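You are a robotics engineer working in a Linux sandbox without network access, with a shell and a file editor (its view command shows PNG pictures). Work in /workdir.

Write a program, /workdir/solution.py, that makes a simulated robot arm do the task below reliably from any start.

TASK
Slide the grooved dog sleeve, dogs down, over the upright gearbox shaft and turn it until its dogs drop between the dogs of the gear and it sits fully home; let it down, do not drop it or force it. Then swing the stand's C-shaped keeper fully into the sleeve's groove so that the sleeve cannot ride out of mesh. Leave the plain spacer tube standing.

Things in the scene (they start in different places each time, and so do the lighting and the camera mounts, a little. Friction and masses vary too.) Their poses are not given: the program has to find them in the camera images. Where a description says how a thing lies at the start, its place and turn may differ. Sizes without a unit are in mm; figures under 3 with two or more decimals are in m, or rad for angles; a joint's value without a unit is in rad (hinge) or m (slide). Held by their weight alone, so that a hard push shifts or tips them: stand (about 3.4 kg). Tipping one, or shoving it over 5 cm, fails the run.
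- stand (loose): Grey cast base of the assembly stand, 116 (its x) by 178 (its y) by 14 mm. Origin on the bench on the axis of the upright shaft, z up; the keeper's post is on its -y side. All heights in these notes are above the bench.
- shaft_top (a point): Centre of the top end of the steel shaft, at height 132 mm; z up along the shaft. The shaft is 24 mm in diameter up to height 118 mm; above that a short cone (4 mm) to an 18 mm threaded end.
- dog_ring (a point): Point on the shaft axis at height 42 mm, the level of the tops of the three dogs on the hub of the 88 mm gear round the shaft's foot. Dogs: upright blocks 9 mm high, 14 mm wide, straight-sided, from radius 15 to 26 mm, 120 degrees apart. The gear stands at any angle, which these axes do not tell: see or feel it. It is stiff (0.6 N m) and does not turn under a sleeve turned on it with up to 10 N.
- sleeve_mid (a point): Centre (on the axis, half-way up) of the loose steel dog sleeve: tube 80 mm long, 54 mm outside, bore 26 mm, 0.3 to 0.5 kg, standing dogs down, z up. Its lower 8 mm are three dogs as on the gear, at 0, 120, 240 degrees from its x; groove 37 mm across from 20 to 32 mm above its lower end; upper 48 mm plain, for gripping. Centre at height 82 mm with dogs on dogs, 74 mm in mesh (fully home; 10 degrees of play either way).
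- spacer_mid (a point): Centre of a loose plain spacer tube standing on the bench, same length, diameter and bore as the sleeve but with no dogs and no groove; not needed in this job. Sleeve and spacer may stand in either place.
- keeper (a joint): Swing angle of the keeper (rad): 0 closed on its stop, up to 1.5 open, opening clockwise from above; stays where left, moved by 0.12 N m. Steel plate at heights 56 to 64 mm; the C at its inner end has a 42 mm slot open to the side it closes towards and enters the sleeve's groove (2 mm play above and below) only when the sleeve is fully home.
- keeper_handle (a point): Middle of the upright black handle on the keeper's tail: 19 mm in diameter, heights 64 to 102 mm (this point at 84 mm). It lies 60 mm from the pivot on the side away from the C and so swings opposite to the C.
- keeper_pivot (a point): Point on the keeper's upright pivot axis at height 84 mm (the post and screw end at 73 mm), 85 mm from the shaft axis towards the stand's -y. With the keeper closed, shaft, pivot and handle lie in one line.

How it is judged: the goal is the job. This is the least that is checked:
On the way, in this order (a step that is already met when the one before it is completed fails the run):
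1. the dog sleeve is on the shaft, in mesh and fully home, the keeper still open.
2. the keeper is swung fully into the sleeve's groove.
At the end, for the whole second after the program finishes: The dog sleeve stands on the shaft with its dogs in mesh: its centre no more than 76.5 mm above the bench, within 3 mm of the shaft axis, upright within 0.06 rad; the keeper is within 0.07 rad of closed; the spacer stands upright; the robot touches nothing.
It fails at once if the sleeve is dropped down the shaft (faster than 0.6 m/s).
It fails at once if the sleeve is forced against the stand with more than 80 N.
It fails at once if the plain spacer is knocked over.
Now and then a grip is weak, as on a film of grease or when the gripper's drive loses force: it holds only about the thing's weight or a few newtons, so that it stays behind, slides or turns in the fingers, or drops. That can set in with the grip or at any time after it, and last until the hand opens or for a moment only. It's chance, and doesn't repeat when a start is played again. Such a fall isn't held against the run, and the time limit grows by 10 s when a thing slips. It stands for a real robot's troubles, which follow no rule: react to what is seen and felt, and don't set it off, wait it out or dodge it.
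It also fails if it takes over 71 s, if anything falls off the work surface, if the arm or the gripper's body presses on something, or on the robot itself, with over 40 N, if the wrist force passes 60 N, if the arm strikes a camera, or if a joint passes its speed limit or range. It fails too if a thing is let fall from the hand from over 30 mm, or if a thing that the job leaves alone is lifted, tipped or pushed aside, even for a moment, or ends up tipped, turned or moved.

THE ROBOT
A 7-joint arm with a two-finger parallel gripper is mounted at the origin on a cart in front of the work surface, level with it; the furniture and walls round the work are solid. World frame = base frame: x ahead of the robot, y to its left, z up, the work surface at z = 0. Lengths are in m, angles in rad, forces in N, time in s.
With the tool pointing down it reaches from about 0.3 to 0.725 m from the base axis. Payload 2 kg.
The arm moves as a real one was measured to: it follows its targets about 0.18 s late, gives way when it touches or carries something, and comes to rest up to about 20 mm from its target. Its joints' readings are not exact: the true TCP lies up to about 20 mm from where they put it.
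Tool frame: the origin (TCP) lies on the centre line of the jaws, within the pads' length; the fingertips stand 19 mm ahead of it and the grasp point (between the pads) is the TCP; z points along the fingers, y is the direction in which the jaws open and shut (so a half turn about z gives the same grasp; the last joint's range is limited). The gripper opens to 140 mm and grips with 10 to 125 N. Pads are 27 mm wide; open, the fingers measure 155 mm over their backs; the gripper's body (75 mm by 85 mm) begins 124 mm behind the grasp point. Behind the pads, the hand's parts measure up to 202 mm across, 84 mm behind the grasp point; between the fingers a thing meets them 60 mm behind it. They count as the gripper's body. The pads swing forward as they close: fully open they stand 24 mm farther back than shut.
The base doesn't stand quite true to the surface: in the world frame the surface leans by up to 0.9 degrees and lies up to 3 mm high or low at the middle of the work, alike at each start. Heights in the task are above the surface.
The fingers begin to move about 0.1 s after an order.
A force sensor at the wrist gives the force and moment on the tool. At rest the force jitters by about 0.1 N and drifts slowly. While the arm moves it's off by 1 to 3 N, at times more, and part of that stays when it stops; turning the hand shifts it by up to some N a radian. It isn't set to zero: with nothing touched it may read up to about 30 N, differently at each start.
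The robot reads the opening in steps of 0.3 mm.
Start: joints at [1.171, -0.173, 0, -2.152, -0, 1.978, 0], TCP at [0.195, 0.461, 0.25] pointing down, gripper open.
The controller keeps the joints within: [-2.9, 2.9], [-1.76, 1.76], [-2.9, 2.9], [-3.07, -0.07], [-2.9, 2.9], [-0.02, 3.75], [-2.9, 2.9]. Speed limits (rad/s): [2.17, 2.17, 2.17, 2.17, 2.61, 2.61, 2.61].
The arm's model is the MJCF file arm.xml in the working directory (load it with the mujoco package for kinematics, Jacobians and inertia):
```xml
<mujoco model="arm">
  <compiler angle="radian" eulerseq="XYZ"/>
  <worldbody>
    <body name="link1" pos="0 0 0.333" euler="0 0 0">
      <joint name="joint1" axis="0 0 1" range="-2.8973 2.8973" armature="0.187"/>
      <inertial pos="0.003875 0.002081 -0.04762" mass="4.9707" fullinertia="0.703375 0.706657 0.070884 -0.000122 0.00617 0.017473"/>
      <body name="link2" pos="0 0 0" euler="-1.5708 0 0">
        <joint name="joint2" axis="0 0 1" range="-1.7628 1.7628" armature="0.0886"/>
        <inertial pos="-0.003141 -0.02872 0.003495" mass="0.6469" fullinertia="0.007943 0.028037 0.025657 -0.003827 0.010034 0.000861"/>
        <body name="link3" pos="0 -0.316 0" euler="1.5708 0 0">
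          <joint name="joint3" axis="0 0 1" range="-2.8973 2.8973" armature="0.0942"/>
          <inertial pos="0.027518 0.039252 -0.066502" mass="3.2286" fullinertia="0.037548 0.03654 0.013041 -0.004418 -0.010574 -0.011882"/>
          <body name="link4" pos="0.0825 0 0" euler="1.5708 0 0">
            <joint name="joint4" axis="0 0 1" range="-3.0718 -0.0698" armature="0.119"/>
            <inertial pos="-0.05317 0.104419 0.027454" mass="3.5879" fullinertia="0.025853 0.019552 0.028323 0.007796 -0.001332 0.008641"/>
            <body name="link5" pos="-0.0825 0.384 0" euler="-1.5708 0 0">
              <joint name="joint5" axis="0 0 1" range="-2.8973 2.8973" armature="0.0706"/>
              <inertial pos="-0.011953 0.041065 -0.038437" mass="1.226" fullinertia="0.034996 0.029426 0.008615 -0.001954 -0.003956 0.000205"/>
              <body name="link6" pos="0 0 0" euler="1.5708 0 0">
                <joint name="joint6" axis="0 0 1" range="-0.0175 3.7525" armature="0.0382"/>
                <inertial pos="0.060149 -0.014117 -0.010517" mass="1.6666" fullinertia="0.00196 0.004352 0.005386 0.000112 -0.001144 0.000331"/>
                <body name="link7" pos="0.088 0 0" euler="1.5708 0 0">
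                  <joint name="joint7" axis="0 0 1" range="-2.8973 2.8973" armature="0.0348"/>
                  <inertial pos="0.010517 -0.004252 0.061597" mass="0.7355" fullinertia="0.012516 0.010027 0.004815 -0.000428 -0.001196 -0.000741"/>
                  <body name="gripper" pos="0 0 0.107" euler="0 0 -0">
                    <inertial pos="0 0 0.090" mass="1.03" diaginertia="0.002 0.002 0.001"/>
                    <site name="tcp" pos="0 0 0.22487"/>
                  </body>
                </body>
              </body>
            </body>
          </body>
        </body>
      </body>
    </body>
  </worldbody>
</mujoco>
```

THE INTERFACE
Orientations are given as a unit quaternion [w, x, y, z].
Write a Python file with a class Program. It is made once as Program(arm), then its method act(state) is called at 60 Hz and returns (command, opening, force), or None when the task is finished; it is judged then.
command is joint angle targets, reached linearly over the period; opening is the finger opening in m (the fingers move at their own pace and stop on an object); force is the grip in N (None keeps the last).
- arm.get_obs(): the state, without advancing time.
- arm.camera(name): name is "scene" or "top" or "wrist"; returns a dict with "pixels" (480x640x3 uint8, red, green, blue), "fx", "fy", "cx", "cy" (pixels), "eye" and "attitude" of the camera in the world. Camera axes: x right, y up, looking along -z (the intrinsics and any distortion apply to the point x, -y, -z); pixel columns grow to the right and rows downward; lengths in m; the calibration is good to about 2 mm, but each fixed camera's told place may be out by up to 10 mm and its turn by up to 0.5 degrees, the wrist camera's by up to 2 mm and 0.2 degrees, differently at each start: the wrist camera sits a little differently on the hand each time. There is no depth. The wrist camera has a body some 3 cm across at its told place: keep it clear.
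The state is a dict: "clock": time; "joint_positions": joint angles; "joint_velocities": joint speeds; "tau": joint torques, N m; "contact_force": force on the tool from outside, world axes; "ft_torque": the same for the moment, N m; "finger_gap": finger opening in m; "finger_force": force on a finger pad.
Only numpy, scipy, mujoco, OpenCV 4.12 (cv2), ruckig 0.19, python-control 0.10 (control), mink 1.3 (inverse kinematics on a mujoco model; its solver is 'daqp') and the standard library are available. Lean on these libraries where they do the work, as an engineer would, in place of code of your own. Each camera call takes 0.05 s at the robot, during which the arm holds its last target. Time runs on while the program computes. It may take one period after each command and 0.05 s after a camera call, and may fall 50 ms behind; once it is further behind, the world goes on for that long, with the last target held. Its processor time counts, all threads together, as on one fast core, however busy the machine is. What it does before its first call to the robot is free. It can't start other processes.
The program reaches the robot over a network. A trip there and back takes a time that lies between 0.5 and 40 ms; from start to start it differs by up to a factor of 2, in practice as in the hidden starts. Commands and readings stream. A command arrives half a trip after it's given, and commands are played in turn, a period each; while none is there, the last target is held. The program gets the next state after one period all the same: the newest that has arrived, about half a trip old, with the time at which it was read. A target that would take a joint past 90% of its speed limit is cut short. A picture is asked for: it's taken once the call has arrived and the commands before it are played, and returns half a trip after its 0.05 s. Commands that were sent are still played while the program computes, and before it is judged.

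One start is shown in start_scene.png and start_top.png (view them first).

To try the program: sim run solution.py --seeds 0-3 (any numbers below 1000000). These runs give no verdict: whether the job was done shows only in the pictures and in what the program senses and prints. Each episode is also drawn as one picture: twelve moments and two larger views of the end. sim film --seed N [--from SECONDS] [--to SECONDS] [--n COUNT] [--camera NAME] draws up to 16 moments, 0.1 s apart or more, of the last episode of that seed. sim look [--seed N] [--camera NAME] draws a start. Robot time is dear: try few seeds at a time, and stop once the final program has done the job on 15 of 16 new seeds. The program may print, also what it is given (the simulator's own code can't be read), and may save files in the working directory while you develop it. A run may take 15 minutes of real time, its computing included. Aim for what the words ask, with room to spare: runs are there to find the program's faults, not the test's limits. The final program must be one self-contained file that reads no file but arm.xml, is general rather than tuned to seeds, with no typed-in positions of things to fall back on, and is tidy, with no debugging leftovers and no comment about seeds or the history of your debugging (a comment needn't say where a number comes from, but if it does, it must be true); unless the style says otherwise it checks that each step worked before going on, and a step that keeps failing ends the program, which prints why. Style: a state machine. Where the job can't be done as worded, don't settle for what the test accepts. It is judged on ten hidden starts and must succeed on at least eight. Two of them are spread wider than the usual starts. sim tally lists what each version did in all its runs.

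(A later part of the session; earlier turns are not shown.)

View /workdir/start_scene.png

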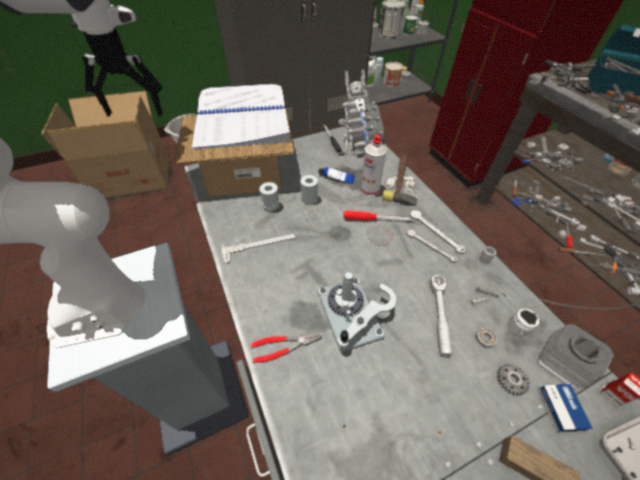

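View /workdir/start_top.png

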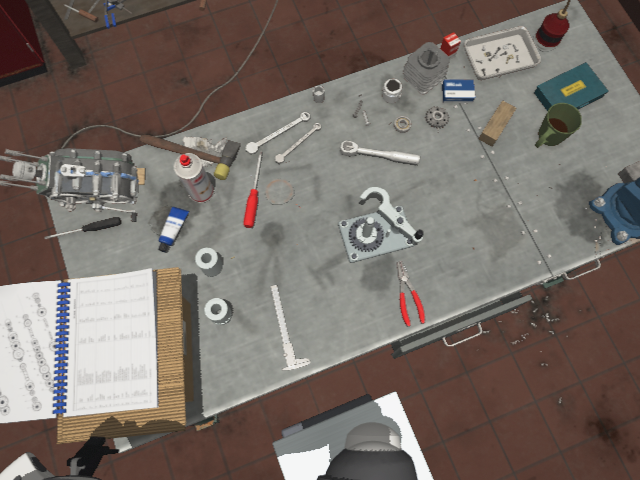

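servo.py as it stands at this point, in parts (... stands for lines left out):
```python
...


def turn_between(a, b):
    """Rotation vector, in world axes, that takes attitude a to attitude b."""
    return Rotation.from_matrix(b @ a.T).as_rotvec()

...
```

```bash
cd /workdir; cat > solution.py <<'E'
"""Puts the dog sleeve on the gearbox shaft, turns it into mesh and swings the keeper shut.

Poses are in the bench frame: the base frame, levelled so that the bench is the plane z = 0.
Lengths are in m, except in the edge models of the parts, which are in mm.
"""
from collections import Counter, deque

import cv2
import mink
import mujoco
import numpy as np
import ruckig
from scipy.spatial.transform import Rotation

DT = 1 / 60
UP = np.array([0., 0., 1.])

TUBE_LENGTH = 0.080
TUBE_DIAMETER = 0.054
SHAFT_TOP = 0.132
ON_DOGS = 0.042             # height of the sleeve's lower end with dogs on dogs
HOME = 0.034                # and in mesh
PIVOT = np.array([0, -0.085, 0])
HANDLE_ARM = 0.060
HANDLE_DIAMETER = 0.019
SLEEVE_WEIGHT = 4.0

GRASP_DEPTH = 0.022         # TCP below the sleeve's top
HANDLE_GRASP_HEIGHT = 0.092
TRAVEL_HEIGHT = 0.205
SLEEVE_OPENING, SLEEVE_GRIP = 0.082, 70
HANDLE_OPENING, HANDLE_GRIP = 0.046, 15
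FULL_OPENING = 0.14
MESH_PRESS = 5.5
MESH_SWEEP = np.radians(135)
MESH_RATE = 0.5


# ---------------------------------------------------------------- geometry

def unit(v):
    return v / np.maximum(np.linalg.norm(v, axis=-1, keepdims=True), 1e-12)


def wrap(angle):
    return (angle + np.pi) % (2 * np.pi) - np.pi


def bearing(v):
    return np.arctan2(v[1], v[0])


def rotvec(v):
    return Rotation.from_rotvec(v).as_matrix()


def yawed(angle):
    return rotvec([0, 0, angle])


def turn_between(a, b):
    """Rotation vector, in world axes, that takes attitude a to attitude b."""
    return Rotation.from_matrix(b @ a.T).as_rotvec()


def pointing_down(yaw, pitch=0.0):
    return yawed(yaw) @ np.diag([1., -1, -1]) @ rotvec([0, pitch, 0])


def timing(length, speed, accel):
    """Fractions of a path, one per period, for a jerk-limited move from rest to rest."""
    length = max(length, 1e-6)
    request, trajectory = ruckig.InputParameter(1), ruckig.Trajectory(1)
    request.target_position = [length]
    request.max_velocity, request.max_acceleration, request.max_jerk = [speed], [accel], [5 * accel]
    ruckig.Ruckig(1).calculate(request, trajectory)
    times = np.minimum(np.arange(DT, trajectory.duration + DT, DT), trajectory.duration)
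    return [trajectory.at_time(t)[0][0] / length for t in times]


# ---------------------------------------------------------------- arm

class Servo:
    """Turns a wanted tool pose (pos, rot) into joint targets for the soft, sticky, late arm.

    The arm acts as springs and dampers, in the joints and at the flange, with dry friction.
    The targets are displaced so that the springs supply the torque which the motion needs.
    Unless compliant is set, the remaining error is fed back as well."""

    # Identified from logged motion of this arm.
    JOINT_K = np.array([40., 30, 50, 25, 35, 25, 10])
    JOINT_D = np.array([4., 6, 5, 5, 3, 2, 1])
    FLANGE_K = np.array([400., 400, 400, 15, 15, 15])
    FLANGE_D = np.array([37., 37, 37, 2, 2, 2])
    FRICTION = np.array([.68, .8, .7, .72, .8, .68, .3])
    BIAS = np.array([0, -1.5, 0, .9, .17, .18, -.03])
    DELAY = 0.12
    # Calibrated with the wrist camera: error of the joint readings, and the bench in the base frame.
    JOINT_OFFSET = np.array([0, .0053, .0073, -.0053, .0161, -.0072, .0029])
    BENCH_ROT = rotvec([-.0057, -.0162, 0])
    BENCH_POS = np.array([0, 0, -.0111])

    MAX_STEP = 0.75 * DT * np.array([2.17] * 4 + [2.61] * 3)

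    def __init__(self):
        self.model = mujoco.MjModel.from_xml_path("arm.xml")
        self.data = mujoco.MjData(self.model)
        self.flange = self.model.body("gripper").id
        self.model.jnt_range += [0.06, -0.06]
        self.config = mink.Configuration(self.model)
        self.tool_task = mink.FrameTask("tcp", "site", position_cost=1.0, orientation_cost=0.5, lm_damping=1.0)
        self.elbow_task = mink.PostureTask(self.model, cost=np.array([0, 0, 0.1, 0, 0, 0, 0]))
        self.elbow_task.set_target(np.zeros(7))
        self.joint_limits = [mink.ConfigurationLimit(self.model)]
        self.history = deque(maxlen=30)
        self.trim = self.BIAS.copy()
        self.velocity, self.accel = np.zeros(7), np.zeros(7)
        self.push = np.zeros(3)
        self.compliant = False
        self.command = None

    def read(self, clock, readings):
        self.clock, self.q = clock, readings + self.JOINT_OFFSET
        told_pos, told_rot = self._kinematics(readings)
        self.tcp, self.tool = self.to_bench(*self._kinematics(self.q))
        self.correction_rot = self.tool @ told_rot.T
        self.correction_pos = self.tcp - self.correction_rot @ told_pos
        if self.command is None:
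            self.command = self.q
            self.hold()

    def hold(self):
        """Want the pose that the arm has now."""
        self.pos, self.rot, self.q_ref = self.tcp, self.tool, self.q
        self.velocity = np.zeros(7)
        self.history.clear()

    def to_bench(self, pos, rot):
        return self.BENCH_ROT.T @ (pos - self.BENCH_POS), self.BENCH_ROT.T @ rot

    def wrist_camera_pose(self, told_eye, told_rot):
        return self.correction_pos + self.correction_rot @ told_eye, self.correction_rot @ told_rot

    def _kinematics(self, q):
        self.data.qpos[:] = q
        mujoco.mj_kinematics(self.model, self.data)
        mujoco.mj_comPos(self.model, self.data)
        return self.data.site_xpos[0].copy(), self.data.site_xmat[0].reshape(3, 3).copy()

    def _solve(self):
        self.tool_task.set_target(mink.SE3.from_rotation_and_translation(
            mink.SO3.from_matrix(self.BENCH_ROT @ self.rot), self.BENCH_POS + self.BENCH_ROT @ self.pos))
        self.config.update(self.q_ref)
        for _ in range(2):
            rate = mink.solve_ik(self.config, [self.tool_task, self.elbow_task], DT, "daqp",
                                 damping=1e-5, limits=self.joint_limits)
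            self.config.integrate_inplace(rate, DT)
        return self.q_ref + np.clip(self.config.q - self.q_ref, -self.MAX_STEP, self.MAX_STEP)

    def targets(self):
        q_ref = self._solve()
        velocity = (q_ref - self.q_ref) / DT
        self.accel += 0.5 * (np.clip((velocity - self.velocity) / DT, -6, 6) - self.accel)
        self.q_ref, self.velocity = q_ref, velocity
        self.history.append((self.clock, q_ref))
        due = next((q for t, q in reversed(self.history) if t <= self.clock - self.DELAY + DT / 2),
                   self.history[0][1])
        error = due - self.q

        self._kinematics(q_ref)
        jac, tcp_jac, inertial = np.zeros((6, 7)), np.zeros((3, 7)), np.zeros(7)
        mujoco.mj_jacBody(self.model, self.data, jac[:3], jac[3:], self.flange)
        mujoco.mj_jacSite(self.model, self.data, tcp_jac, None, 0)
        mujoco.mj_crb(self.model, self.data)
        mujoco.mj_mulM(self.model, self.data, inertial, self.accel)
        stiffness = np.diag(self.JOINT_K) + jac.T @ (self.FLANGE_K[:, None] * jac)
        damping = np.diag(self.JOINT_D) + jac.T @ (self.FLANGE_D[:, None] * jac)

        if self.compliant:
            sliding = np.tanh(velocity / 0.02)
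        else:
            sliding = np.tanh((velocity + 2.5 * error) / 0.003)
            self.trim += DT * 1.1 * self.FRICTION * np.clip(error / 0.003, -1, 1)
            self.trim = np.clip(self.trim, self.BIAS - 1.5, self.BIAS + 1.5)
        torque = inertial + damping @ velocity + self.FRICTION * sliding + self.trim + tcp_jac.T @ self.push
        target = np.clip(q_ref + np.linalg.solve(stiffness, torque), *self.model.jnt_range.T)
        self.command = self.command + np.clip(target - self.command, -self.MAX_STEP, self.MAX_STEP)
        return self.command - self.JOINT_OFFSET


# ---------------------------------------------------------------- pictures

class Edges:
    """Points on a thing's edges, each with its tangent and with the sign of the step in
    brightness: 1 for brighter inside, -1 for darker inside, 0 for either."""

    def __init__(self, points, tangents, signs):
        self.points, self.tangents, self.signs = points, tangents, signs

    def __add__(self, other):
        return Edges(np.vstack([self.points, other.points]), np.vstack([self.tangents, other.tangents]),
                     np.r_[self.signs, other.signs])

    def placed(self, pos, rot):
        return Edges(pos + self.points @ rot.T, self.tangents @ rot.T, self.signs)

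    def only(self, keep):
        return Edges(self.points[keep], self.tangents[keep], self.signs[keep])


def arc(centre, radius, sign, count, middle=0.0, span=2 * np.pi):
    a = middle + ((np.arange(count) + 0.5) / count - 0.5) * span
    cos, sin = np.cos(a), np.sin(a)
    points = np.array(centre) + radius * np.c_[cos, sin, 0 * a]
    return Edges(points / 1000, np.c_[-sin, cos, 0 * a], np.full(count, sign))


def flanks(eye, radius, low, high, sign, count):
    """The two outlines of an upright cylinder at the origin, seen from the eye."""
    half = np.arccos(min(radius / 1000 / max(np.hypot(*eye[:2]), 1e-6), 1))
    sides = []
    for side in (-1, 1):
        a = bearing(eye) + side * half
        points = np.c_[np.tile(radius * np.array([np.cos(a), np.sin(a)]), (count, 1)), np.linspace(low, high, count)]
        sides.append(Edges(points / 1000, np.tile(side * UP, (count, 1)), np.full(count, sign)))
    return sides[0] + sides[1]


def sample(image, uv):
    flat = uv.reshape(-1, uv.shape[-2], 2).astype(np.float32)
    values = cv2.remap(image, flat, None, cv2.INTER_LINEAR, borderMode=cv2.BORDER_REPLICATE)
    return values.reshape(uv.shape[:-1] + image.shape[2:])


def edge_field(grey):
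    """Brightness gradient, scaled to about 1 on any clear edge, in light or in shadow."""
    log = np.log(cv2.GaussianBlur(grey, (0, 0), 0.8) + 15)
    gx, gy = cv2.Sobel(log, cv2.CV_32F, 1, 0, scale=1 / 8), cv2.Sobel(log, cv2.CV_32F, 0, 1, scale=1 / 8)
    size = np.sqrt(gx * gx + gy * gy + 0.025 ** 2)
    return cv2.merge([gx / size, gy / size])


class View:
    """A wrist picture and the pose of the camera that took it."""

    def __init__(self, shot, servo):
        self.pixels = shot["pixels"]
        self.grey = cv2.cvtColor(self.pixels, cv2.COLOR_RGB2GRAY).astype(np.float32)
        self.field = edge_field(self.grey)
        told_rot = Rotation.from_quat(shot["attitude"], scalar_first=True).as_matrix() * [1, -1, -1]
        self.eye, self.rot = servo.wrist_camera_pose(np.array(shot["eye"]), told_rot)
        self.focal = np.array([shot["fx"], shot["fy"]])
        self.centre = np.array([shot["cx"], shot["cy"]])
        # The black fingers reach in from the bottom of the picture.
        black = np.percentile(self.grey[-30:], 25)
        dark = cv2.morphologyEx((self.grey < 1.3 * black + 12).astype(np.uint8), cv2.MORPH_OPEN, np.ones((5, 5)))
        dark[:int(self.centre[1]) + 15] = 0
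        _, labels = cv2.connectedComponents(dark)
        fingers = np.isin(labels, labels[-1][labels[-1] > 0]).astype(np.uint8)
        self.clear = np.pad(1 - cv2.dilate(fingers, np.ones((7, 7)))[2:-2, 2:-2], 2).astype(np.float32)

    def project(self, points):
        local = (points - self.eye) @ self.rot
        return self.centre + self.focal * local[..., :2] / np.maximum(local[..., 2:], 1e-3)

    def trace(self, points, tangents):
        """Where edge points fall in the picture, and their outward normals there."""
        uv = self.project(points)
        along = unit(self.project(points + 1e-4 * tangents) - uv)
        return uv, np.stack([-along[..., 1], along[..., 0]], -1)

    def support(self, points, tangents, signs):
        """How well the picture shows these edges, up to 1. Leading axes hold alternatives."""
        uv, normal = self.trace(points, tangents)
        field, seen = sample(self.field, uv), sample(self.clear, uv)
        across = -(field * normal).sum(-1)
        value = np.where(signs == 0, 2 * across ** 2 - (field ** 2).sum(-1), signs * across * np.abs(across))
        return (value * seen).sum(-1) / np.maximum(seen.sum(-1), 0.6 * seen.shape[-1])

    def score(self, shape, pos, rot):
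        """Support for a thing at a pose. shape(eye in the thing's frame) gives the edges in sight."""
        edges = shape(rot.T @ (self.eye - pos)).placed(pos, rot)
        return self.support(edges.points, edges.tangents, edges.signs)

    def offsets(self, edges, reach):
        """Distance in pixels, along each normal, to the picture's edge, and a weight for it."""
        uv, normal = self.trace(edges.points, edges.tangents)
        steps = np.arange(-reach - 1, reach + 1.01, 0.5)
        profile = sample(self.grey, uv[:, None] + steps[:, None] * normal[:, None])
        drop = profile[:, :-2] - profile[:, 2:]
        drop = np.where(edges.signs[:, None] == 0, np.abs(drop), drop * edges.signs[:, None])
        inner, at = drop[:, 1:-1], steps[2:-2]
        peak = (inner >= drop[:, :-2]) & (inner >= drop[:, 2:])
        merit = peak * np.sqrt(np.maximum(inner, 0)) * np.exp(-0.5 * (at / reach) ** 2)
        best, rows = merit.argmax(1), np.arange(len(uv))
        a, b, c = drop[rows, best], drop[rows, best + 1], drop[rows, best + 2]
        offset = at[best] + 0.5 * np.clip(0.5 * (c - a) / np.maximum(2 * b - a - c, 1e-3), -1, 1)
        weight = np.clip((b - 3) / 12, 0, 1) * (merit.max(1) > 0) * (sample(self.clear, uv) > 0.9)
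        return uv, normal, offset, weight

    def fit(self, shape, pos, rot, tilt_sd=1e-5, reaches=(4, 3, 2, 1.5, 1.5)):
        """Refine a pose until the shape's edges lie on the picture's; returns it with its score."""
        pos0, rot0 = pos, rot
        prior = (0.5 / np.array([0.02, 0.02, 0.02, tilt_sd, tilt_sd, 0.1])) ** 2
        for reach in reaches:
            edges = shape(rot.T @ (self.eye - pos)).placed(pos, rot)
            uv, normal, offset, weight = self.offsets(edges, reach)
            moves = list(np.eye(3)) + [np.cross(axis, edges.points - pos) for axis in np.eye(3)]
            jac = np.array([((self.project(edges.points + 1e-5 * m) - uv) * normal).sum(1) for m in moves]).T / 1e-5
            moved, step = np.r_[pos - pos0, turn_between(rot0, rot)], np.zeros(6)
            for scale in (reach, reach / 2, reach / 3):
                w = weight / (1 + ((offset - jac @ step) / scale) ** 2) ** 2
                step = np.linalg.solve(jac.T @ (w[:, None] * jac) + np.diag(prior),
                                       jac.T @ (w * offset) - prior * moved)
            pos, rot = pos + step[:3], rotvec(step[3:]) @ rot
        return pos, rot, self.score(shape, pos, rot)

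    def ring_centres(self, height, rings, count, around=(0.53, 0.02), extent=(0.31, 0.48)):
        """Best places on a level plane, by default anywhere within reach, for concentric rings.
        Each ring is (radius, weight of a step down outwards, weight of an edge of either sign)."""
        cell = 0.002
        xs, ys = (np.arange(mid - half, mid + half, cell) for mid, half in zip(around, extent))
        grid = np.stack([*np.meshgrid(xs, ys), np.full((len(ys), len(xs)), height)], -1)
        uv = self.project(grid)
        gx, gy = cv2.split(edge_field(sample(self.grey, uv)) * sample(self.clear, uv)[..., None])
        dx, dy = np.meshgrid(*[np.arange(-24, 25) * cell] * 2)
        r, a = np.hypot(dx, dy), np.arctan2(dy, dx)
        kernels = np.zeros((4,) + r.shape, np.float32)
        for radius, step, either in rings:
            band = np.exp(-0.5 * ((r - radius) / 0.0013) ** 2)
            kernels += band / band.sum() * [-step * np.cos(a), -step * np.sin(a),
                                            either * np.cos(2 * a), either * np.sin(2 * a)]
        score = sum(cv2.filter2D(f, -1, k) for f, k in zip((gx, gy, gx * gx - gy * gy, 2 * gx * gy), kernels))
        centres = []
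        for _ in range(count):
            col, row = cv2.minMaxLoc(score)[3]
            centres.append(grid[row, col])
            cv2.circle(score, (col, row), 12, -9, -1)
        return centres

    def coloured(self, points):
        """For each point, whether it is in sight and whether it shows against anything but grey."""
        uv = self.project(points)
        colour = sample(self.pixels, uv).astype(float)
        return sample(self.clear, uv) > 0.5, np.ptp(colour, axis=-1) > 0.25 * (colour.max(-1) + 15)


# ---------------------------------------------------------------- the parts

def stand_edges():
    """Hub, shaft end, pivot screw, and the four bolts with their washers, as measured in pictures."""
    edges = arc((0, 0, 33), 26.75, 1, 48) + arc((0, 0, 132), 8.65, 1, 32) + arc((0, -85, 69.5), 9, -1, 24)
    for x in (-46, 46):
        for y in (46, -104):
            edges = edges + arc((x, y, 17), 10.8, 1, 18) + arc((x, y, 19), 7.6, -1, 12)
    return edges


STAND = stand_edges()
TUBE_END = arc((0, 0, 0), 27, 0, 60) + arc((0, 0, 0), 13, 0, 36)


def stand_in_sight(eye, radius, top):
    """The stand's edges, less those behind an upright cylinder on the shaft's axis."""
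    points = STAND.points
    rise = np.clip((top - points[:, 2]) / (eye[2] - points[:, 2]), 0, 1)
    ray = eye[:2] - points[:, :2]
    t = np.clip(-(points[:, :2] * ray).sum(1) / np.maximum((ray * ray).sum(1), 1e-12), 0, rise)
    return STAND.only((rise == 0) | (np.linalg.norm(points[:, :2] + t[:, None] * ray, axis=1) > radius))


def bare_stand(eye):
    return stand_in_sight(eye, 0.013, 0.125)


def loaded_stand(eye):
    return stand_in_sight(eye, 0.028, 0.122)


def tube_end(eye):
    return TUBE_END


def groove(eye):
    """The groove's lower shoulder shows as a light band. The origin is at the sleeve's top."""
    return arc((0, 0, -48), 27, -1, 24, bearing(eye), 1.9) + arc((0, 0, -60), 27, 1, 24, bearing(eye), 1.9)


def whole_sleeve(eye):
    return TUBE_END + groove(eye)


def handle(eye):
    """Outline of the black handle. The origin is on its axis at bench level."""
    near = bearing(eye)
    return (arc((0, 0, 99), 9.3, -1, 16, near + np.pi, np.pi) + arc((0, 0, 65), 9, -1, 12, near, np.pi)
            + flanks(eye, 9.4, 70, 96, -1, 10))


def find_tubes(view, count=5, height=TUBE_LENGTH, **where):
    """Top centres of the upright tubes in a view."""
    centres = view.ring_centres(height, [(0.027, 0.5, 1), (0.013, -0.5, 1)], count, **where)
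    fits = [view.fit(tube_end, centre, np.eye(3)) for centre in centres]
    return [pos for pos, _, score in fits if score > 0.68 and abs(pos[2] - height) < 0.015]


def find_stand(view):
    """The best pose of the bare stand in a view, with its score."""
    turns = Rotation.from_rotvec(np.arange(0, 2 * np.pi, 0.02)[:, None] * UP).as_matrix()
    points, tangents = STAND.points @ turns.transpose(0, 2, 1), STAND.tangents @ turns.transpose(0, 2, 1)
    fits = []
    for hub in view.ring_centres(0.033, [(0.0268, 1, 0.5), (0.041, 0, -0.7)], 5):
        pos = hub - 0.033 * UP
        best = view.support(pos + points, tangents, STAND.signs).argmax()
        fits.append(view.fit(bare_stand, pos, turns[best], tilt_sd=0.003))
    return max(fits, key=lambda fit: fit[2])


def handle_place(stand, angle):
    pos, rot = stand
    return pos + rot @ (PIVOT - HANDLE_ARM * np.array([np.sin(angle), np.cos(angle), 0]))


def keeper_angle(view, stand):
    """The keeper's angle in a view, or None if its handle is not seen."""
    def best(angles):
        return max((view.score(handle, handle_place(stand, a), stand[1]), a) for a in angles)

    _, angle = best(np.arange(-0.1, 1.62, 0.025))
    score, angle = best(angle + np.arange(-0.024, 0.025, 0.004))
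    return angle if score > 0.5 else None


def sleeve_seat(view, stand):
    """Height of the sleeve's lower end on the shaft, or None if it is not on the shaft."""
    pos, rot = stand
    scores = [(view.score(tube_end, pos + rot[:, 2] * (h + TUBE_LENGTH), rot), h)
              for h in np.arange(HOME - 0.004, SHAFT_TOP - 0.01, 0.002)]
    top, _, score = view.fit(whole_sleeve, pos + rot[:, 2] * (max(scores)[1] + TUBE_LENGTH), rot)
    local = rot.T @ (top - pos)
    return local[2] - TUBE_LENGTH if score > 0.5 and np.hypot(*local[:2]) < 0.004 else None


def tall_clutter(views, place):
    """Points in the air round a place that look coloured in every view that has them in sight."""
    span = np.arange(-0.16, 0.161, 0.01)
    points = np.stack(np.meshgrid(place[0] + span, place[1] + span, np.arange(0.08, 0.22, 0.02)), -1).reshape(-1, 3)
    seen, coloured = np.array([view.coloured(points) for view in views]).transpose(1, 0, 2)
    return points[seen.any(0) & (coloured | ~seen).all(0)]


def clearest_yaw(place, obstacles):
    """The turn of the hand that keeps its fingers and knuckles farthest from the obstacles."""
    half_width = np.interp(obstacles[:, 2] - place[2], [-0.02, 0.02, 0.084], [0.055, 0.065, 0.095])

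    def merit(turn):
        local = (obstacles - place) @ yawed(bearing(place) + turn)
        clearance = np.hypot(local[:, 0], np.maximum(np.abs(local[:, 1]) - half_width, 0))
        return np.minimum(np.sort(clearance)[:10], 0.07).mean() - 0.002 * abs(turn)

    return bearing(place) + max(np.linspace(-np.pi / 2, np.pi / 2, 25), key=merit)


# ---------------------------------------------------------------- the job

class Failure(Exception):
    """The job cannot go on."""


class Program:
    """A state machine. Each state is a generator that yields once a period and returns the next state."""

    MAX_VISITS = 5
    SURVEY_POSES = [(0.44, 0.17, 0.40, 0.26), (0.44, -0.08, 0.40, 0.26), (0.50, -0.22, 0.38, 0.3),
                    (0.52, 0.06, 0.36, 0.35), (0.38, 0.03, 0.40, 0.05)]

    def __init__(self, arm):
        cv2.setNumThreads(1)
        self.arm = arm
        self.servo = Servo()
        self.opening, self.grip = FULL_OPENING, SLEEVE_GRIP
        self.force = self.moment = None
        self.views = []
        self.stand = None           # (position, attitude)
        self.sleeve = None          # top centre, while it is out of the hand
        self.spacer = None
        self.held = None            # top centre and attitude of the sleeve in the tool frame
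        self.keeper = None
        self.machine = self.run()

    def act(self, state):
        self.gap, self.pad_force = state["finger_gap"], state["finger_force"]
        force, moment = np.array(state["contact_force"]), np.array(state["ft_torque"])
        if self.force is None:
            self.force, self.moment = force, moment
        self.force = self.force + 0.25 * (force - self.force)
        self.moment = self.moment + 0.25 * (moment - self.moment)
        self.servo.read(state["clock"], np.array(state["joint_positions"]))
        try:
            next(self.machine)
        except StopIteration:
            return None
        return self.servo.targets(), self.opening, self.grip

    def run(self):
        state, visits = self.survey, Counter()
        try:
            while state is not None:
                visits[state.__name__] += 1
                if visits[state.__name__] > self.MAX_VISITS * (2 if state == self.inspect else 1):
                    raise Failure(f"step '{state.__name__}' keeps failing")
                state = yield from state()
            self.say("done: the sleeve is home and the keeper is shut")
        except Failure as why:
            self.say(f"giving up: {why}")
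            self.servo.hold()
            yield from self.wait(0.3)

    def say(self, text):
        print(f"[{self.servo.clock:5.1f} s] {text}")

    # ------------------------------------------------------------ motion and sensing

    def wait(self, seconds, until=None):
        for _ in range(round(seconds / DT)):
            if until and until():
                return True
            yield
        return False

    def move(self, pos, rot=None, speed=0.35, until=None):
        """Move in a straight line; returns True if until() cut it short.
        The hand turns whichever way keeps the last joint within its range."""
        servo = self.servo
        pos0, rot0 = servo.pos, servo.rot
        rot = rot0 if rot is None else rot
        yaw0, yaw1 = (bearing(p) + wrap(bearing(r[:, 1]) + np.pi / 2 - bearing(p))
                      for p, r in ((pos0, rot0), (pos, rot)))
        lean = turn_between(rot0, yawed(yaw0 - yaw1) @ rot)
        length = max(np.linalg.norm(pos - pos0), 0.25 * abs(yaw1 - yaw0), 0.4 * np.linalg.norm(lean))
        for u in timing(length, speed, 0.7):
            if until and until():
                return True
            servo.pos = pos0 + u * (pos - pos0)
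            servo.rot = yawed(u * (yaw1 - yaw0)) @ rotvec(u * lean) @ rot0
            yield
        return False

    def rise(self, height=TRAVEL_HEIGHT):
        if self.servo.pos[2] < height - 0.002:
            yield from self.move(np.r_[self.servo.pos[:2], height], speed=0.25)

    def descend(self, pos):
        """Bring the open hand down; if it meets something, go back up and return False."""
        start, rest = self.servo.pos, self.force

        def bumped():
            return np.linalg.norm(self.force - rest) > 8

        if (yield from self.move(pos, speed=0.12, until=bumped)) or (yield from self.wait(0.35, bumped)):
            self.say("the hand met something on its way down")
            self.servo.hold()
            yield from self.move(start, speed=0.15)
            return False
        return True

    def close_on(self, width, grip):
        """Close the fingers; returns whether they hold something of this width."""
        self.servo.compliant = True
        self.opening, self.grip = 0.0, grip
        yield from self.wait(0.7)
        self.servo.hold()
        return abs(self.gap - width) < 0.004

    def let_go(self, opening):
        self.servo.hold()
        self.servo.push = np.zeros(3)
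        self.servo.compliant = True
        yield from self.wait(0.15)
        self.opening = opening
        yield from self.wait(1.0, lambda: self.gap > opening - 0.003)
        self.servo.hold()
        self.servo.compliant = False
        self.held = None

    def look(self, settle=0.35):
        yield from self.wait(settle)
        return View(self.arm.camera("wrist"), self.servo)

    def sleeve_lost(self):
        return self.gap < TUBE_DIAMETER - 0.005

    def held_pose(self):
        """Top centre and attitude of the sleeve in the hand."""
        return self.servo.tcp + self.servo.tool @ self.held[0], self.servo.tool @ self.held[1]

    def measure_held(self, view):
        """Find the sleeve in the hand anew; returns how far it has shifted, or None if it is not seen."""
        top, rot = self.held_pose()
        starts = [top - slide * rot[:, 2] for slide in np.arange(-0.012, 0.04, 0.003)]
        start = max(starts, key=lambda p: view.score(tube_end, p, rot))
        start = view.fit(tube_end, start, rot, reaches=(7, 5, 3))[0]
        found, rot, score = view.fit(whole_sleeve, start, rot, tilt_sd=0.02)
        if score < 0.45:
            return None
        self.held = self.servo.tool.T @ (found - self.servo.tcp), self.servo.tool.T @ rot
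        return np.linalg.norm(found - top)

    def held_height(self):
        """Height of the held sleeve's lower end above the stand's origin."""
        pos, rot = self.stand
        return rot[:, 2] @ (self.held_pose()[0] - pos) - TUBE_LENGTH

    def pose_on_shaft(self, height):
        """The tool pose that has the held sleeve on the shaft's axis with its lower end at a height."""
        pos, axis = self.stand[0], self.stand[1][:, 2]
        rot = rotvec(np.cross(self.servo.rot @ self.held[1][:, 2], axis)) @ self.servo.rot
        return pos + (height + TUBE_LENGTH) * axis - rot @ self.held[0], rot

    def sweep_start(self):
        """A turn of the hand at the stand, near its present one, that leaves room for the meshing sweep."""
        turn = wrap(bearing(self.servo.rot[:, 0]) - bearing(self.servo.pos))
        self.sweep_sign = -1 if turn > 0 else 1
        return bearing(self.stand[0]) - self.sweep_sign * 1.3

    # ------------------------------------------------------------ states

    def survey(self):
        """Look over the bench until the stand and both tubes are found and the tubes are told apart."""
        stands, tubes = [], []
        for x, y, z, pitch in self.SURVEY_POSES:
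            yield from self.move(np.array([x, y, z]), pointing_down(0, pitch))
            view = yield from self.look(0.25)
            self.views.append(view)
            stands.append(find_stand(view))
            for top in find_tubes(view):
                tube = next((t for t in tubes if np.linalg.norm(t["top"] - top) < 0.03), None)
                if tube is None:
                    tubes.append(tube := {"top": top, "groove": []})
                if np.hypot(*(view.eye - top)[:2]) > 0.3 * view.eye[2]:
                    tube["groove"].append(view.score(groove, top, np.eye(3)))
            pos, rot, score = max(stands, key=lambda fit: fit[2])
            judged = sorted((t for t in tubes if t["groove"]), key=lambda t: -np.mean(t["groove"]))
            if len(self.views) < 2 or score < 0.5 or len(judged) < 2:
                continue
            if np.mean(judged[0]["groove"]) > np.mean(judged[1]["groove"]) + 0.2:
                self.stand, self.sleeve, self.spacer = (pos, rot), judged[0]["top"], judged[1]["top"]
                return self.pick
        raise Failure("the stand, the sleeve and the spacer were not all made out")

    def pick(self):
        """Take a close look at the sleeve on the bench and grip it from above."""
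        known = [self.spacer, self.stand[0] + SHAFT_TOP * UP] + [
            handle_place(self.stand, a) + 0.102 * UP for a in np.linspace(0.8, 1.5, 8)]
        obstacles = np.vstack([tall_clutter(self.views, self.sleeve), known])
        rot = pointing_down(clearest_yaw(self.sleeve - GRASP_DEPTH * UP, obstacles))
        self.opening = SLEEVE_OPENING
        yield from self.rise()
        yield from self.move(np.r_[self.sleeve[:2], TRAVEL_HEIGHT], rot)
        view = yield from self.look()
        tops = find_tubes(view, 1, around=self.sleeve[:2], extent=(0.06, 0.06))
        if not tops:
            self.say("the sleeve is not where it was")
            return self.search
        self.sleeve = tops[0]
        if not (yield from self.descend(self.sleeve - GRASP_DEPTH * UP)):
            return self.pick
        if not (yield from self.close_on(TUBE_DIAMETER, SLEEVE_GRIP)):
            self.say("the fingers did not close on the sleeve")
            yield from self.let_go(SLEEVE_OPENING)
            return self.pick
        self.held = self.servo.tool.T @ (self.sleeve - self.servo.tcp), self.servo.tool.T
        return self.lift

    def lift(self):
        """Lift the sleeve a little and see that it has come along."""
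        servo, start = self.servo, self.servo.pos
        servo.compliant, servo.push = False, SLEEVE_WEIGHT * UP
        yield from self.move(start + 0.018 * UP, speed=0.1)
        shift = self.measure_held((yield from self.look(0.25)))
        if shift is not None and shift < 0.005 and not self.sleeve_lost():
            return self.carry
        self.say("the sleeve slipped as it was lifted")
        return self.set_down

    def set_down(self):
        """Put the sleeve back where it stood, in order to take a new grip."""
        servo, rest = self.servo, self.force
        if not self.sleeve_lost():
            yield from self.move(self.sleeve - servo.rot @ self.held[0] - 0.002 * UP, speed=0.06,
                                 until=lambda: self.force[2] - rest[2] > 6)
            yield from self.wait(0.2)
        yield from self.let_go(SLEEVE_OPENING)
        return self.pick

    def carry(self):
        """Bring the sleeve to beside the shaft's end, where the camera sees both."""
        rot = pointing_down(self.sweep_start())
        height = SHAFT_TOP + 0.016 + TUBE_LENGTH + self.held[0][2]
        beside = np.r_[(self.stand[0] + 0.055 * rot[:, 0])[:2], height]
        for pos, attitude in ((np.r_[self.servo.pos[:2], height], None), (beside, rot)):
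            if (yield from self.move(pos, attitude, speed=0.3, until=self.sleeve_lost)):
                return self.dropped
        return self.align

    def align(self):
        """Measure the sleeve and the shaft in one picture and put the one over the other."""
        view = yield from self.look()
        if self.sleeve_lost():
            return self.dropped
        pos, rot, score = view.fit(bare_stand, *self.stand, tilt_sd=0.003, reaches=(8, 6, 4, 3, 2, 1.5))
        if score < 0.4 or self.measure_held(view) is None:
            self.say("the shaft or the sleeve in the hand was not made out")
            yield from self.move(self.servo.pos + 0.008 * (UP + self.servo.rot[:, 0]))
            return self.align
        self.stand = pos, rot
        if self.held_height() < SHAFT_TOP + 0.008:
            yield from self.move(self.servo.pos + (SHAFT_TOP + 0.012 - self.held_height()) * UP)
        yield from self.move(*self.pose_on_shaft(SHAFT_TOP + 0.01), speed=0.15, until=self.sleeve_lost)
        yield from self.wait(0.35, self.sleeve_lost)
        return self.dropped if self.sleeve_lost() else self.thread

    def thread(self):
        """Let the sleeve down the shaft until it rests on the dogs or between them."""
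        servo, rest = self.servo, self.force

        def stopped():
            return self.sleeve_lost() or self.force[2] - rest[2] > MESH_PRESS

        axis = self.stand[1][:, 2]
        while not stopped():
            height = self.held_height()
            ordered = height + axis @ (servo.pos - servo.tcp)
            if ordered < HOME - 0.025:
                break
            servo.compliant = height < SHAFT_TOP - 0.022
            speed = np.interp(ordered, [ON_DOGS + 0.002, ON_DOGS + 0.025, 0.1, 0.11], [0.018, 0.05, 0.05, 0.03])
            servo.pos = servo.pos - speed * DT * axis
            yield
        servo.compliant = True
        view = yield from self.look(0.25)
        if self.sleeve_lost():
            return self.dropped
        self.measure_held(view)
        height = self.held_height()
        if height < (HOME + ON_DOGS) / 2:
            return self.seat
        if height < ON_DOGS + 0.004:
            return self.mesh
        self.say(f"the sleeve stopped at {1000 * height:.0f} mm; trying again")
        servo.hold()
        yield from self.move(servo.pos + (SHAFT_TOP + 0.016 - height) * axis, speed=0.08, until=self.sleeve_lost)
        servo.compliant = False
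        return self.dropped if self.sleeve_lost() else self.carry

    def mesh(self):
        """Turn the lightly pressed sleeve about its axis until its dogs drop in."""
        servo, axis = self.servo, self.stand[1][:, 2]
        highest, twist = self.held_height(), self.moment[2]
        for _ in range(round(MESH_SWEEP / MESH_RATE / DT)):
            if self.sleeve_lost():
                return self.dropped
            height = self.held_height()
            if height < highest - 0.002 or abs(self.moment[2] - twist) > 0.3:
                return self.seat
            highest += np.clip(height - highest, -0.001 * DT, np.inf)
            turn = rotvec(self.sweep_sign * MESH_RATE * DT * axis)
            arm = servo.rot @ self.held[0]
            servo.pos, servo.rot = servo.pos + arm - turn @ arm, turn @ servo.rot
            yield
        self.say("the dogs did not drop in")
        return self.release

    def seat(self):
        """Stop turning and press the sleeve home."""
        servo, axis = self.servo, self.stand[1][:, 2]
        lead = turn_between(servo.tool, servo.rot) @ axis
        yield from self.move(servo.pos, rotvec(-0.5 * lead * axis) @ servo.rot)
        travel = np.clip(self.held_height() - HOME, 0, ON_DOGS - HOME)
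        yield from self.move(servo.pos - travel * axis, speed=0.02, until=self.sleeve_lost)
        yield from self.wait(0.3)
        return self.release

    def release(self):
        yield from self.let_go(SLEEVE_OPENING)
        return self.inspect

    def dropped(self):
        self.say("the sleeve slipped out of the fingers")
        yield from self.wait(0.3)
        yield from self.let_go(SLEEVE_OPENING)
        return self.inspect

    def inspect(self):
        """Look at the stand from above and choose what is left to do."""
        yield from self.rise(TRAVEL_HEIGHT - 0.03)
        self.opening = FULL_OPENING
        middle = self.stand[0] + self.stand[1] @ (0.6 * PIVOT)
        for turn in (0, 0.8, -0.8):
            rot = pointing_down(bearing(middle) + turn, 0.3)
            yield from self.move(np.r_[(middle - 0.035 * rot[:, 0])[:2], TRAVEL_HEIGHT + 0.015], rot)
            view = yield from self.look(0.3)
            *stand, score = view.fit(loaded_stand, *self.stand, tilt_sd=0.002, reaches=(10, 7, 4, 3, 2, 1.5))
            self.keeper = keeper_angle(view, stand)
            if score > 0.35 and self.keeper is not None:
                break
        else:
            raise Failure("the stand or its keeper was not made out")
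        self.stand = tuple(stand)
        height = sleeve_seat(view, self.stand)
        if height is None:
            return self.search
        self.say(f"sleeve's centre at {1000 * (height + TUBE_LENGTH / 2):.1f} mm, keeper at {self.keeper:.3f} rad")
        if height > (HOME + ON_DOGS) / 2:
            self.sleeve = self.stand[0] + (height + TUBE_LENGTH) * self.stand[1][:, 2]
            return self.regrip
        return None if self.keeper < 0.035 else self.swing

    def regrip(self):
        """Take hold of the sleeve on the shaft and press it on the dogs."""
        servo = self.servo
        self.opening = SLEEVE_OPENING
        yield from self.move(self.sleeve + 0.055 * UP, pointing_down(self.sweep_start()))
        if not (yield from self.descend(self.sleeve - GRASP_DEPTH * UP)):
            return self.inspect
        if not (yield from self.close_on(TUBE_DIAMETER, SLEEVE_GRIP)):
            return self.release
        self.held = servo.tool.T @ (self.sleeve - servo.tcp), servo.tool.T @ self.stand[1]
        rest = self.force
        yield from self.move(servo.pos - 0.015 * UP, speed=0.015,
                             until=lambda: self.force[2] - rest[2] > MESH_PRESS - 2)
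        yield from self.wait(0.25)
        return self.mesh

    def search(self):
        """Find the sleeve on the bench after it was lost."""
        self.opening = FULL_OPENING
        yield from self.rise()
        for x, y, z, pitch in self.SURVEY_POSES:
            yield from self.move(np.array([x, y, z]), pointing_down(0, pitch))
            view = yield from self.look(0.25)
            for top in find_tubes(view):
                if np.linalg.norm(top - self.spacer) > 0.04 and view.score(groove, top, np.eye(3)) > 0.2:
                    self.sleeve = top
                    return self.pick
        raise Failure("the sleeve is not standing anywhere on the bench")

    def swing(self):
        """Take the keeper by its handle and lead it round to its stop."""
        servo, start = self.servo, self.keeper
        yaw = bearing(self.stand[1][:, 1])
        if abs(wrap(yaw - start / 2 - bearing(self.stand[0]))) > np.pi / 2:
            yaw += np.pi

        def pose(angle):
            return handle_place(self.stand, angle) + HANDLE_GRASP_HEIGHT * UP, pointing_down(yaw - angle)

        self.opening = HANDLE_OPENING
        pos, rot = pose(start)
        yield from self.move(pos + 0.07 * UP, rot)
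        if not (yield from self.descend(pos)):
            return self.inspect
        if (yield from self.close_on(HANDLE_DIAMETER, HANDLE_GRIP)):
            servo.compliant = False
            rest = self.force
            shift = servo.pos - pos
            end = -0.04
            for u in timing(start - end, 0.7, 1.2):
                pos, servo.rot = pose(start + u * (end - start))
                servo.pos = pos + (1 - u) * shift
                if np.linalg.norm(self.force - rest) > 12:
                    self.say("the keeper resists")
                    break
                yield
            yield from self.wait(0.35)
        yield from self.let_go(HANDLE_OPENING)
        return self.inspect
E
cat > devtail.py <<'E'

import pickle,time,functools
_P=Program
class _Arm:
    def __init__(s,arm,p): s.arm=arm;s.p=p
    def camera(s,n):
        c=s.arm.camera(n);sv=s.p.servo
        s.p.pics.append(dict(c,name=n,state=s.p.cur,st=s.p.st,held=s.p.held,stand=s.p.stand));return c
class Program(_P):
    def __init__(s,arm):
        s.pics=[];s.log=[];s.cur='';s.ev=[];s.msgs=[]
        for n in 'survey pick lift set_down carry align thread mesh seat release dropped inspect regrip search swing stand_up'.split():
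            if hasattr(s,n): setattr(s,n,s.wrapst(n,getattr(s,n)))
        super().__init__(_Arm(arm,s))
    def wrapst(s,n,f):
        def g():
            s.cur=n;s.ev.append((s.servo.clock,n));return (yield from f())
        g.__name__=n;return g
    def act(s,st):
        s.st=st
        try: r=super().act(st)
        except Exception:
            import traceback;print(traceback.format_exc());r=None
        sv=s.servo
        if r is not None: s.log.append(dict(st,state=s.cur,tcp=sv.tcp,tool=sv.tool,pos=sv.pos,rot=sv.rot,cmd=r[0],trim=sv.trim.copy(),h=s.held_height() if s.held is not None else np.nan,held=s.held))
        if not hasattr(s,'fn'): s.fn=f'd/r_{int(time.time()*1000)}.pkl'
        if r is None or (st['clock']>70.5 and not hasattr(s,'sv')):
            s.sv=1;print(s.fn,' '.join(f'{n}@{t:.1f}' for t,n in s.ev));pickle.dump((s.log,s.pics,s.ev),open(s.fn,'wb'))
        return r
E
cat > tl.py <<'E'
import pickle,glob,time,sys
from solution import *
np.set_printoptions(precision=4,suppress=True,linewidth=200)
sv=Servo()
def mk(c):
    sv.read(0,np.array(c['st']['joint_positions']));return View(c,sv)
def draw(v,edges,c,half=80,k=3):
    u=v.project(c);x,y=np.round(u).astype(int);im=cv2.getRectSubPix(np.ascontiguousarray(v.pixels[:,:,::-1]),(2*half+1,2*half+1),(float(x),float(y)))
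    im=cv2.resize(im,None,fx=k,fy=k,interpolation=cv2.INTER_CUBIC)
    for p in v.project(edges.points): cv2.circle(im,tuple(np.round(((p-[x,y]+half+.5)*k-.5)*8).astype(int).tolist()),8,(0,0,255),-1,cv2.LINE_AA,3)
    return im
def pl(v,shape,p,R): return shape(R.T@(v.eye-p)).placed(p,R)
def tile(o,n,f='m.png',k=1):
    o=o+[o[0]*0]*(-len(o)%n);cv2.imwrite(f,cv2.resize(np.vstack([np.hstack(o[i:i+n]) for i in range(0,len(o),n)]),None,fx=k,fy=k,interpolation=cv2.INTER_AREA))
E
cat > t5.py <<'E'
from tl import *
o=[]
for f in sorted(glob.glob('d/p[12]*')):
    log,pics=pickle.load(open(f,'rb'));print(f);Vs=[mk(c) for c in pics[2:]]
    for v in Vs:
        t=time.time();T=find_tubes(v);p,R,s=find_stand(v);t=time.time()-t
        k=keeper_angle(v,(p,R)) if s>.5 else None
        print(' T',*[f'{q} {v.score(groove,q,np.eye(3)):.2f}' for q in T],' S',p,R[:2,2],f'{s:.2f} {t:.2f}s',k,k and round(v.score(handle,handle_place((p,R),k),R),2),np.percentile(v.grey[-30:],25))
        if k: o.append(draw(v,pl(v,handle,handle_place((p,R),k),R),handle_place((p,R),k)+.08*UP,35,4))
    for q in find_tubes(Vs[0]):
        ob=tall_clutter(Vs[:2],q);print('   yaw',q,len(ob),len(ob) and clearest_yaw(q-.022*UP,ob))
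tile(o,6)
E
python3 t5.py
```

View /workdir/m.png

```text
d/p1_1799220458911.pkl
 T [0.4791 0.0148 0.0757] 0.01 [0.5879 0.0703 0.0766] 0.80  S [ 0.7461  0.2137 -0.0163] [0.0005 0.0001] 0.20 0.17s None None 14.0
 T [0.4785 0.0161 0.0767] 0.00 [0.5873 0.0713 0.077 ] 0.71  S [ 0.6682 -0.044  -0.    ] [-0.0014 -0.0015] 0.59 0.16s 1.0999999999999996 0.87 20.0
 T [0.5862 0.0714 0.0781] 0.87 [0.4773 0.0163 0.0776] -0.00  S [ 0.6682 -0.0436 -0.0001] [-0.0007 -0.0008] 0.68 0.17s None None 21.0
 T [0.5855 0.0707 0.0778] 0.92  S [0.5938 0.066  0.0246] [-0.0015  0.0023] 0.24 0.17s None None 14.0
   yaw [0.4791 0.0148 0.0757] 6 0.030896172470118586
   yaw [0.5879 0.0703 0.0766] 314 -0.40456758445404606
d/p1_1799220461474.pkl
 T [0.5955 0.1332 0.0766] 0.75 [0.4889 0.1837 0.0762] 0.01  S [ 0.4399 -0.225  -0.0024] [-0.0006  0.    ] 0.50 0.16s None None 11.0
 T [0.595  0.1335 0.0782] 0.87 [0.4891 0.1846 0.0771] 0.00  S [ 0.44   -0.2254 -0.0008] [-0.0009  0.003 ] 0.68 0.16s 1.1499999999999997 0.74 17.0
 T [0.4879 0.1842 0.0779] 0.00  S [ 0.4397 -0.2256 -0.0016] [0.0003 0.0015] 0.72 0.17s None None 18.0
 T [0.5943 0.1324 0.0779] 0.91 [0.4878 0.1829 0.0769] -0.01  S [ 0.4394 -0.2263 -0.0028] [-0.0003 -0.001 ] 0.47 0.16s None None 11.0
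   yaw [0.5955 0.1332 0.0766] 895 1.0054757624644837
   yaw [0.4889 0.1837 0.0762] 1502 1.5374894324741228
d/p1_1799220487590.pkl
 T [0.4771 0.1509 0.077 ] 0.75 [0.5997 0.0276 0.0758] -0.00  S [ 0.5458 -0.1978 -0.0023] [0.0003 0.0002] 0.63 0.17s None None 13.0
 T [0.4764 0.1502 0.0802] 0.93 [0.5983 0.0279 0.0788] -0.00  S [ 0.5454 -0.1983 -0.0007] [ 0.0002 -0.0009] 0.75 0.16s 1.0419999999999996 0.81 19.0
 T [0.4759 0.1504 0.0792] 0.97 [0.5981 0.0278 0.0776] -0.00  S [ 0.5453 -0.1986 -0.0015] [-0.0003  0.0003] 0.74 0.17s 1.0579999999999996 0.73 18.0
 T [0.4763 0.1497 0.0776] 0.29 [0.5987 0.0263 0.0767] -0.00  S [0.5977 0.0271 0.0457] [0.0003 0.    ] 0.34 0.16s None None 12.0
   yaw [0.4771 0.1509 0.077 ] 1373 1.3535125816834652
   yaw [0.5997 0.0276 0.0758] 183 0.04601839837323101
d/p1_1799220487687.pkl
 T [0.5935 0.1008 0.077 ] 0.77 [0.4291 0.1727 0.0752] -0.07  S [ 0.5579 -0.1214 -0.001 ] [-0.0013  0.0003] 0.62 0.18s 1.3129999999999995 0.81 15.0
 T [0.5932 0.101  0.0768] 0.64 [0.4288 0.1736 0.0755] 0.00  S [ 0.5581 -0.1222 -0.0019] [-0.0016 -0.0003] 0.68 0.17s 1.3329999999999995 0.88 19.0
 T [0.4274 0.1739 0.0765] 0.01 [0.5923 0.1015 0.0774] 0.91  S [ 0.5576 -0.1215 -0.0011] [-0.0013  0.0015] 0.66 0.17s 1.3379999999999996 0.81 21.0
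 T [0.5917 0.1012 0.0766] 0.84 [0.4265 0.173  0.075 ] -0.09  S [0.5907 0.1016 0.0457] [-0.0002 -0.    ] 0.22 0.17s None None 15.0
   yaw [0.5935 0.1008 0.077 ] 679 0.9536411907236817
   yaw [0.4291 0.1727 0.0752] 1591 1.4299179855465145
d/p1_1799220513885.pkl
 T [0.546  0.0011 0.0743] 0.90 [0.7126 0.0929 0.0749] -0.00  S [ 0.4617 -0.107  -0.0025] [-0.0011 -0.0017] 0.67 0.16s 1.3459999999999996 0.76 6.0
 T [0.5449 0.0018 0.0777] 0.95 [0.7128 0.0938 0.075 ] 0.01  S [ 0.462  -0.1074 -0.0017] [-0.0016 -0.0009] 0.65 0.16s 1.3579999999999997 0.87 12.0
 T [0.7105 0.0934 0.0779] 0.01 [0.5447 0.0023 0.0764] 0.85  S [ 0.4615 -0.1072 -0.001 ] [-0.0001  0.0007] 0.71 0.16s 1.3709999999999996 0.8 13.0
 T [0.545  0.0022 0.0761] 0.96 [0.7118 0.094  0.0766] 0.00  S [0.7115 0.0942 0.0437] [-0.0006  0.0001] 0.28 0.17s None None 6.0
   yaw [0.546  0.0011 0.0743] 121 0.0020141034083353973
   yaw [0.7126 0.0929 0.0749] 818 -0.6557860040257348
d/p2_1799220887860.pkl
 T [0.5251 0.0641 0.0776] 0.71  S [ 0.5229 -0.1611  0.0003] [0.0019 0.0017] 0.41 0.17s None None 21.0
 T [0.5266 0.064  0.0778] 0.45  S [ 0.5234 -0.161   0.0005] [-0.0028  0.0029] 0.64 0.17s 1.2999999999999996 0.71 20.0
 T [0.5269 0.0643 0.0761] 0.57  S [ 0.523  -0.1609 -0.0001] [0.0001 0.0027] 0.66 0.17s 1.3039999999999996 0.69 20.0
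 T  S [ 0.5225 -0.1606 -0.0001] [0.0024 0.0008] 0.72 0.17s 1.2959999999999996 0.69 22.0
 T [0.5234 0.0642 0.0791] 0.74  S [ 0.522  -0.1604  0.0006] [ 0.0041 -0.0018] 0.80 0.16s 1.2919999999999996 0.59 19.0
 T [0.5233 0.0641 0.0785] 0.71  S [ 0.5221 -0.1607  0.0003] [ 0.0032 -0.0016] 0.76 0.17s 1.2959999999999996 0.74 22.0
 T  S [ 0.5232 -0.1612  0.0005] [ 0.0007 -0.001 ] 0.62 0.17s 1.2959999999999996 0.69 21.0
 T [0.5251 0.0642 0.079 ] 0.62  S [ 0.5236 -0.1604  0.    ] [-0.0018 -0.0017] 0.80 0.17s 1.2959999999999996 0.8 22.0
 T [0.4211 0.2062 0.0799] -0.00 [0.5247 0.0649 0.0794] 0.24  S [ 0.5233 -0.1597  0.    ] [-0.0007 -0.0032] 0.76 0.17s 1.2869999999999997 0.77 20.0
 T [0.5244 0.0637 0.0775] 0.81 [0.421  0.2048 0.0789] 0.00  S [ 0.5239 -0.161  -0.0001] [0.0017 0.001 ] 0.65 0.17s 1.2919999999999996 0.72 21.0
 T  S [ 0.5232 -0.1617 -0.0003] [ 0.0001 -0.    ] 0.78 0.17s 1.2999999999999996 0.79 20.0
 T [0.421  0.2055 0.0774] -0.00 [0.5252 0.0631 0.0778] 0.55  S [ 0.5231 -0.1609  0.0011] [0.0003 0.0028] 0.73 0.17s 1.2879999999999996 0.85 21.0
   yaw [0.5251 0.0641 0.0776] 223 0.12151516520520769
```

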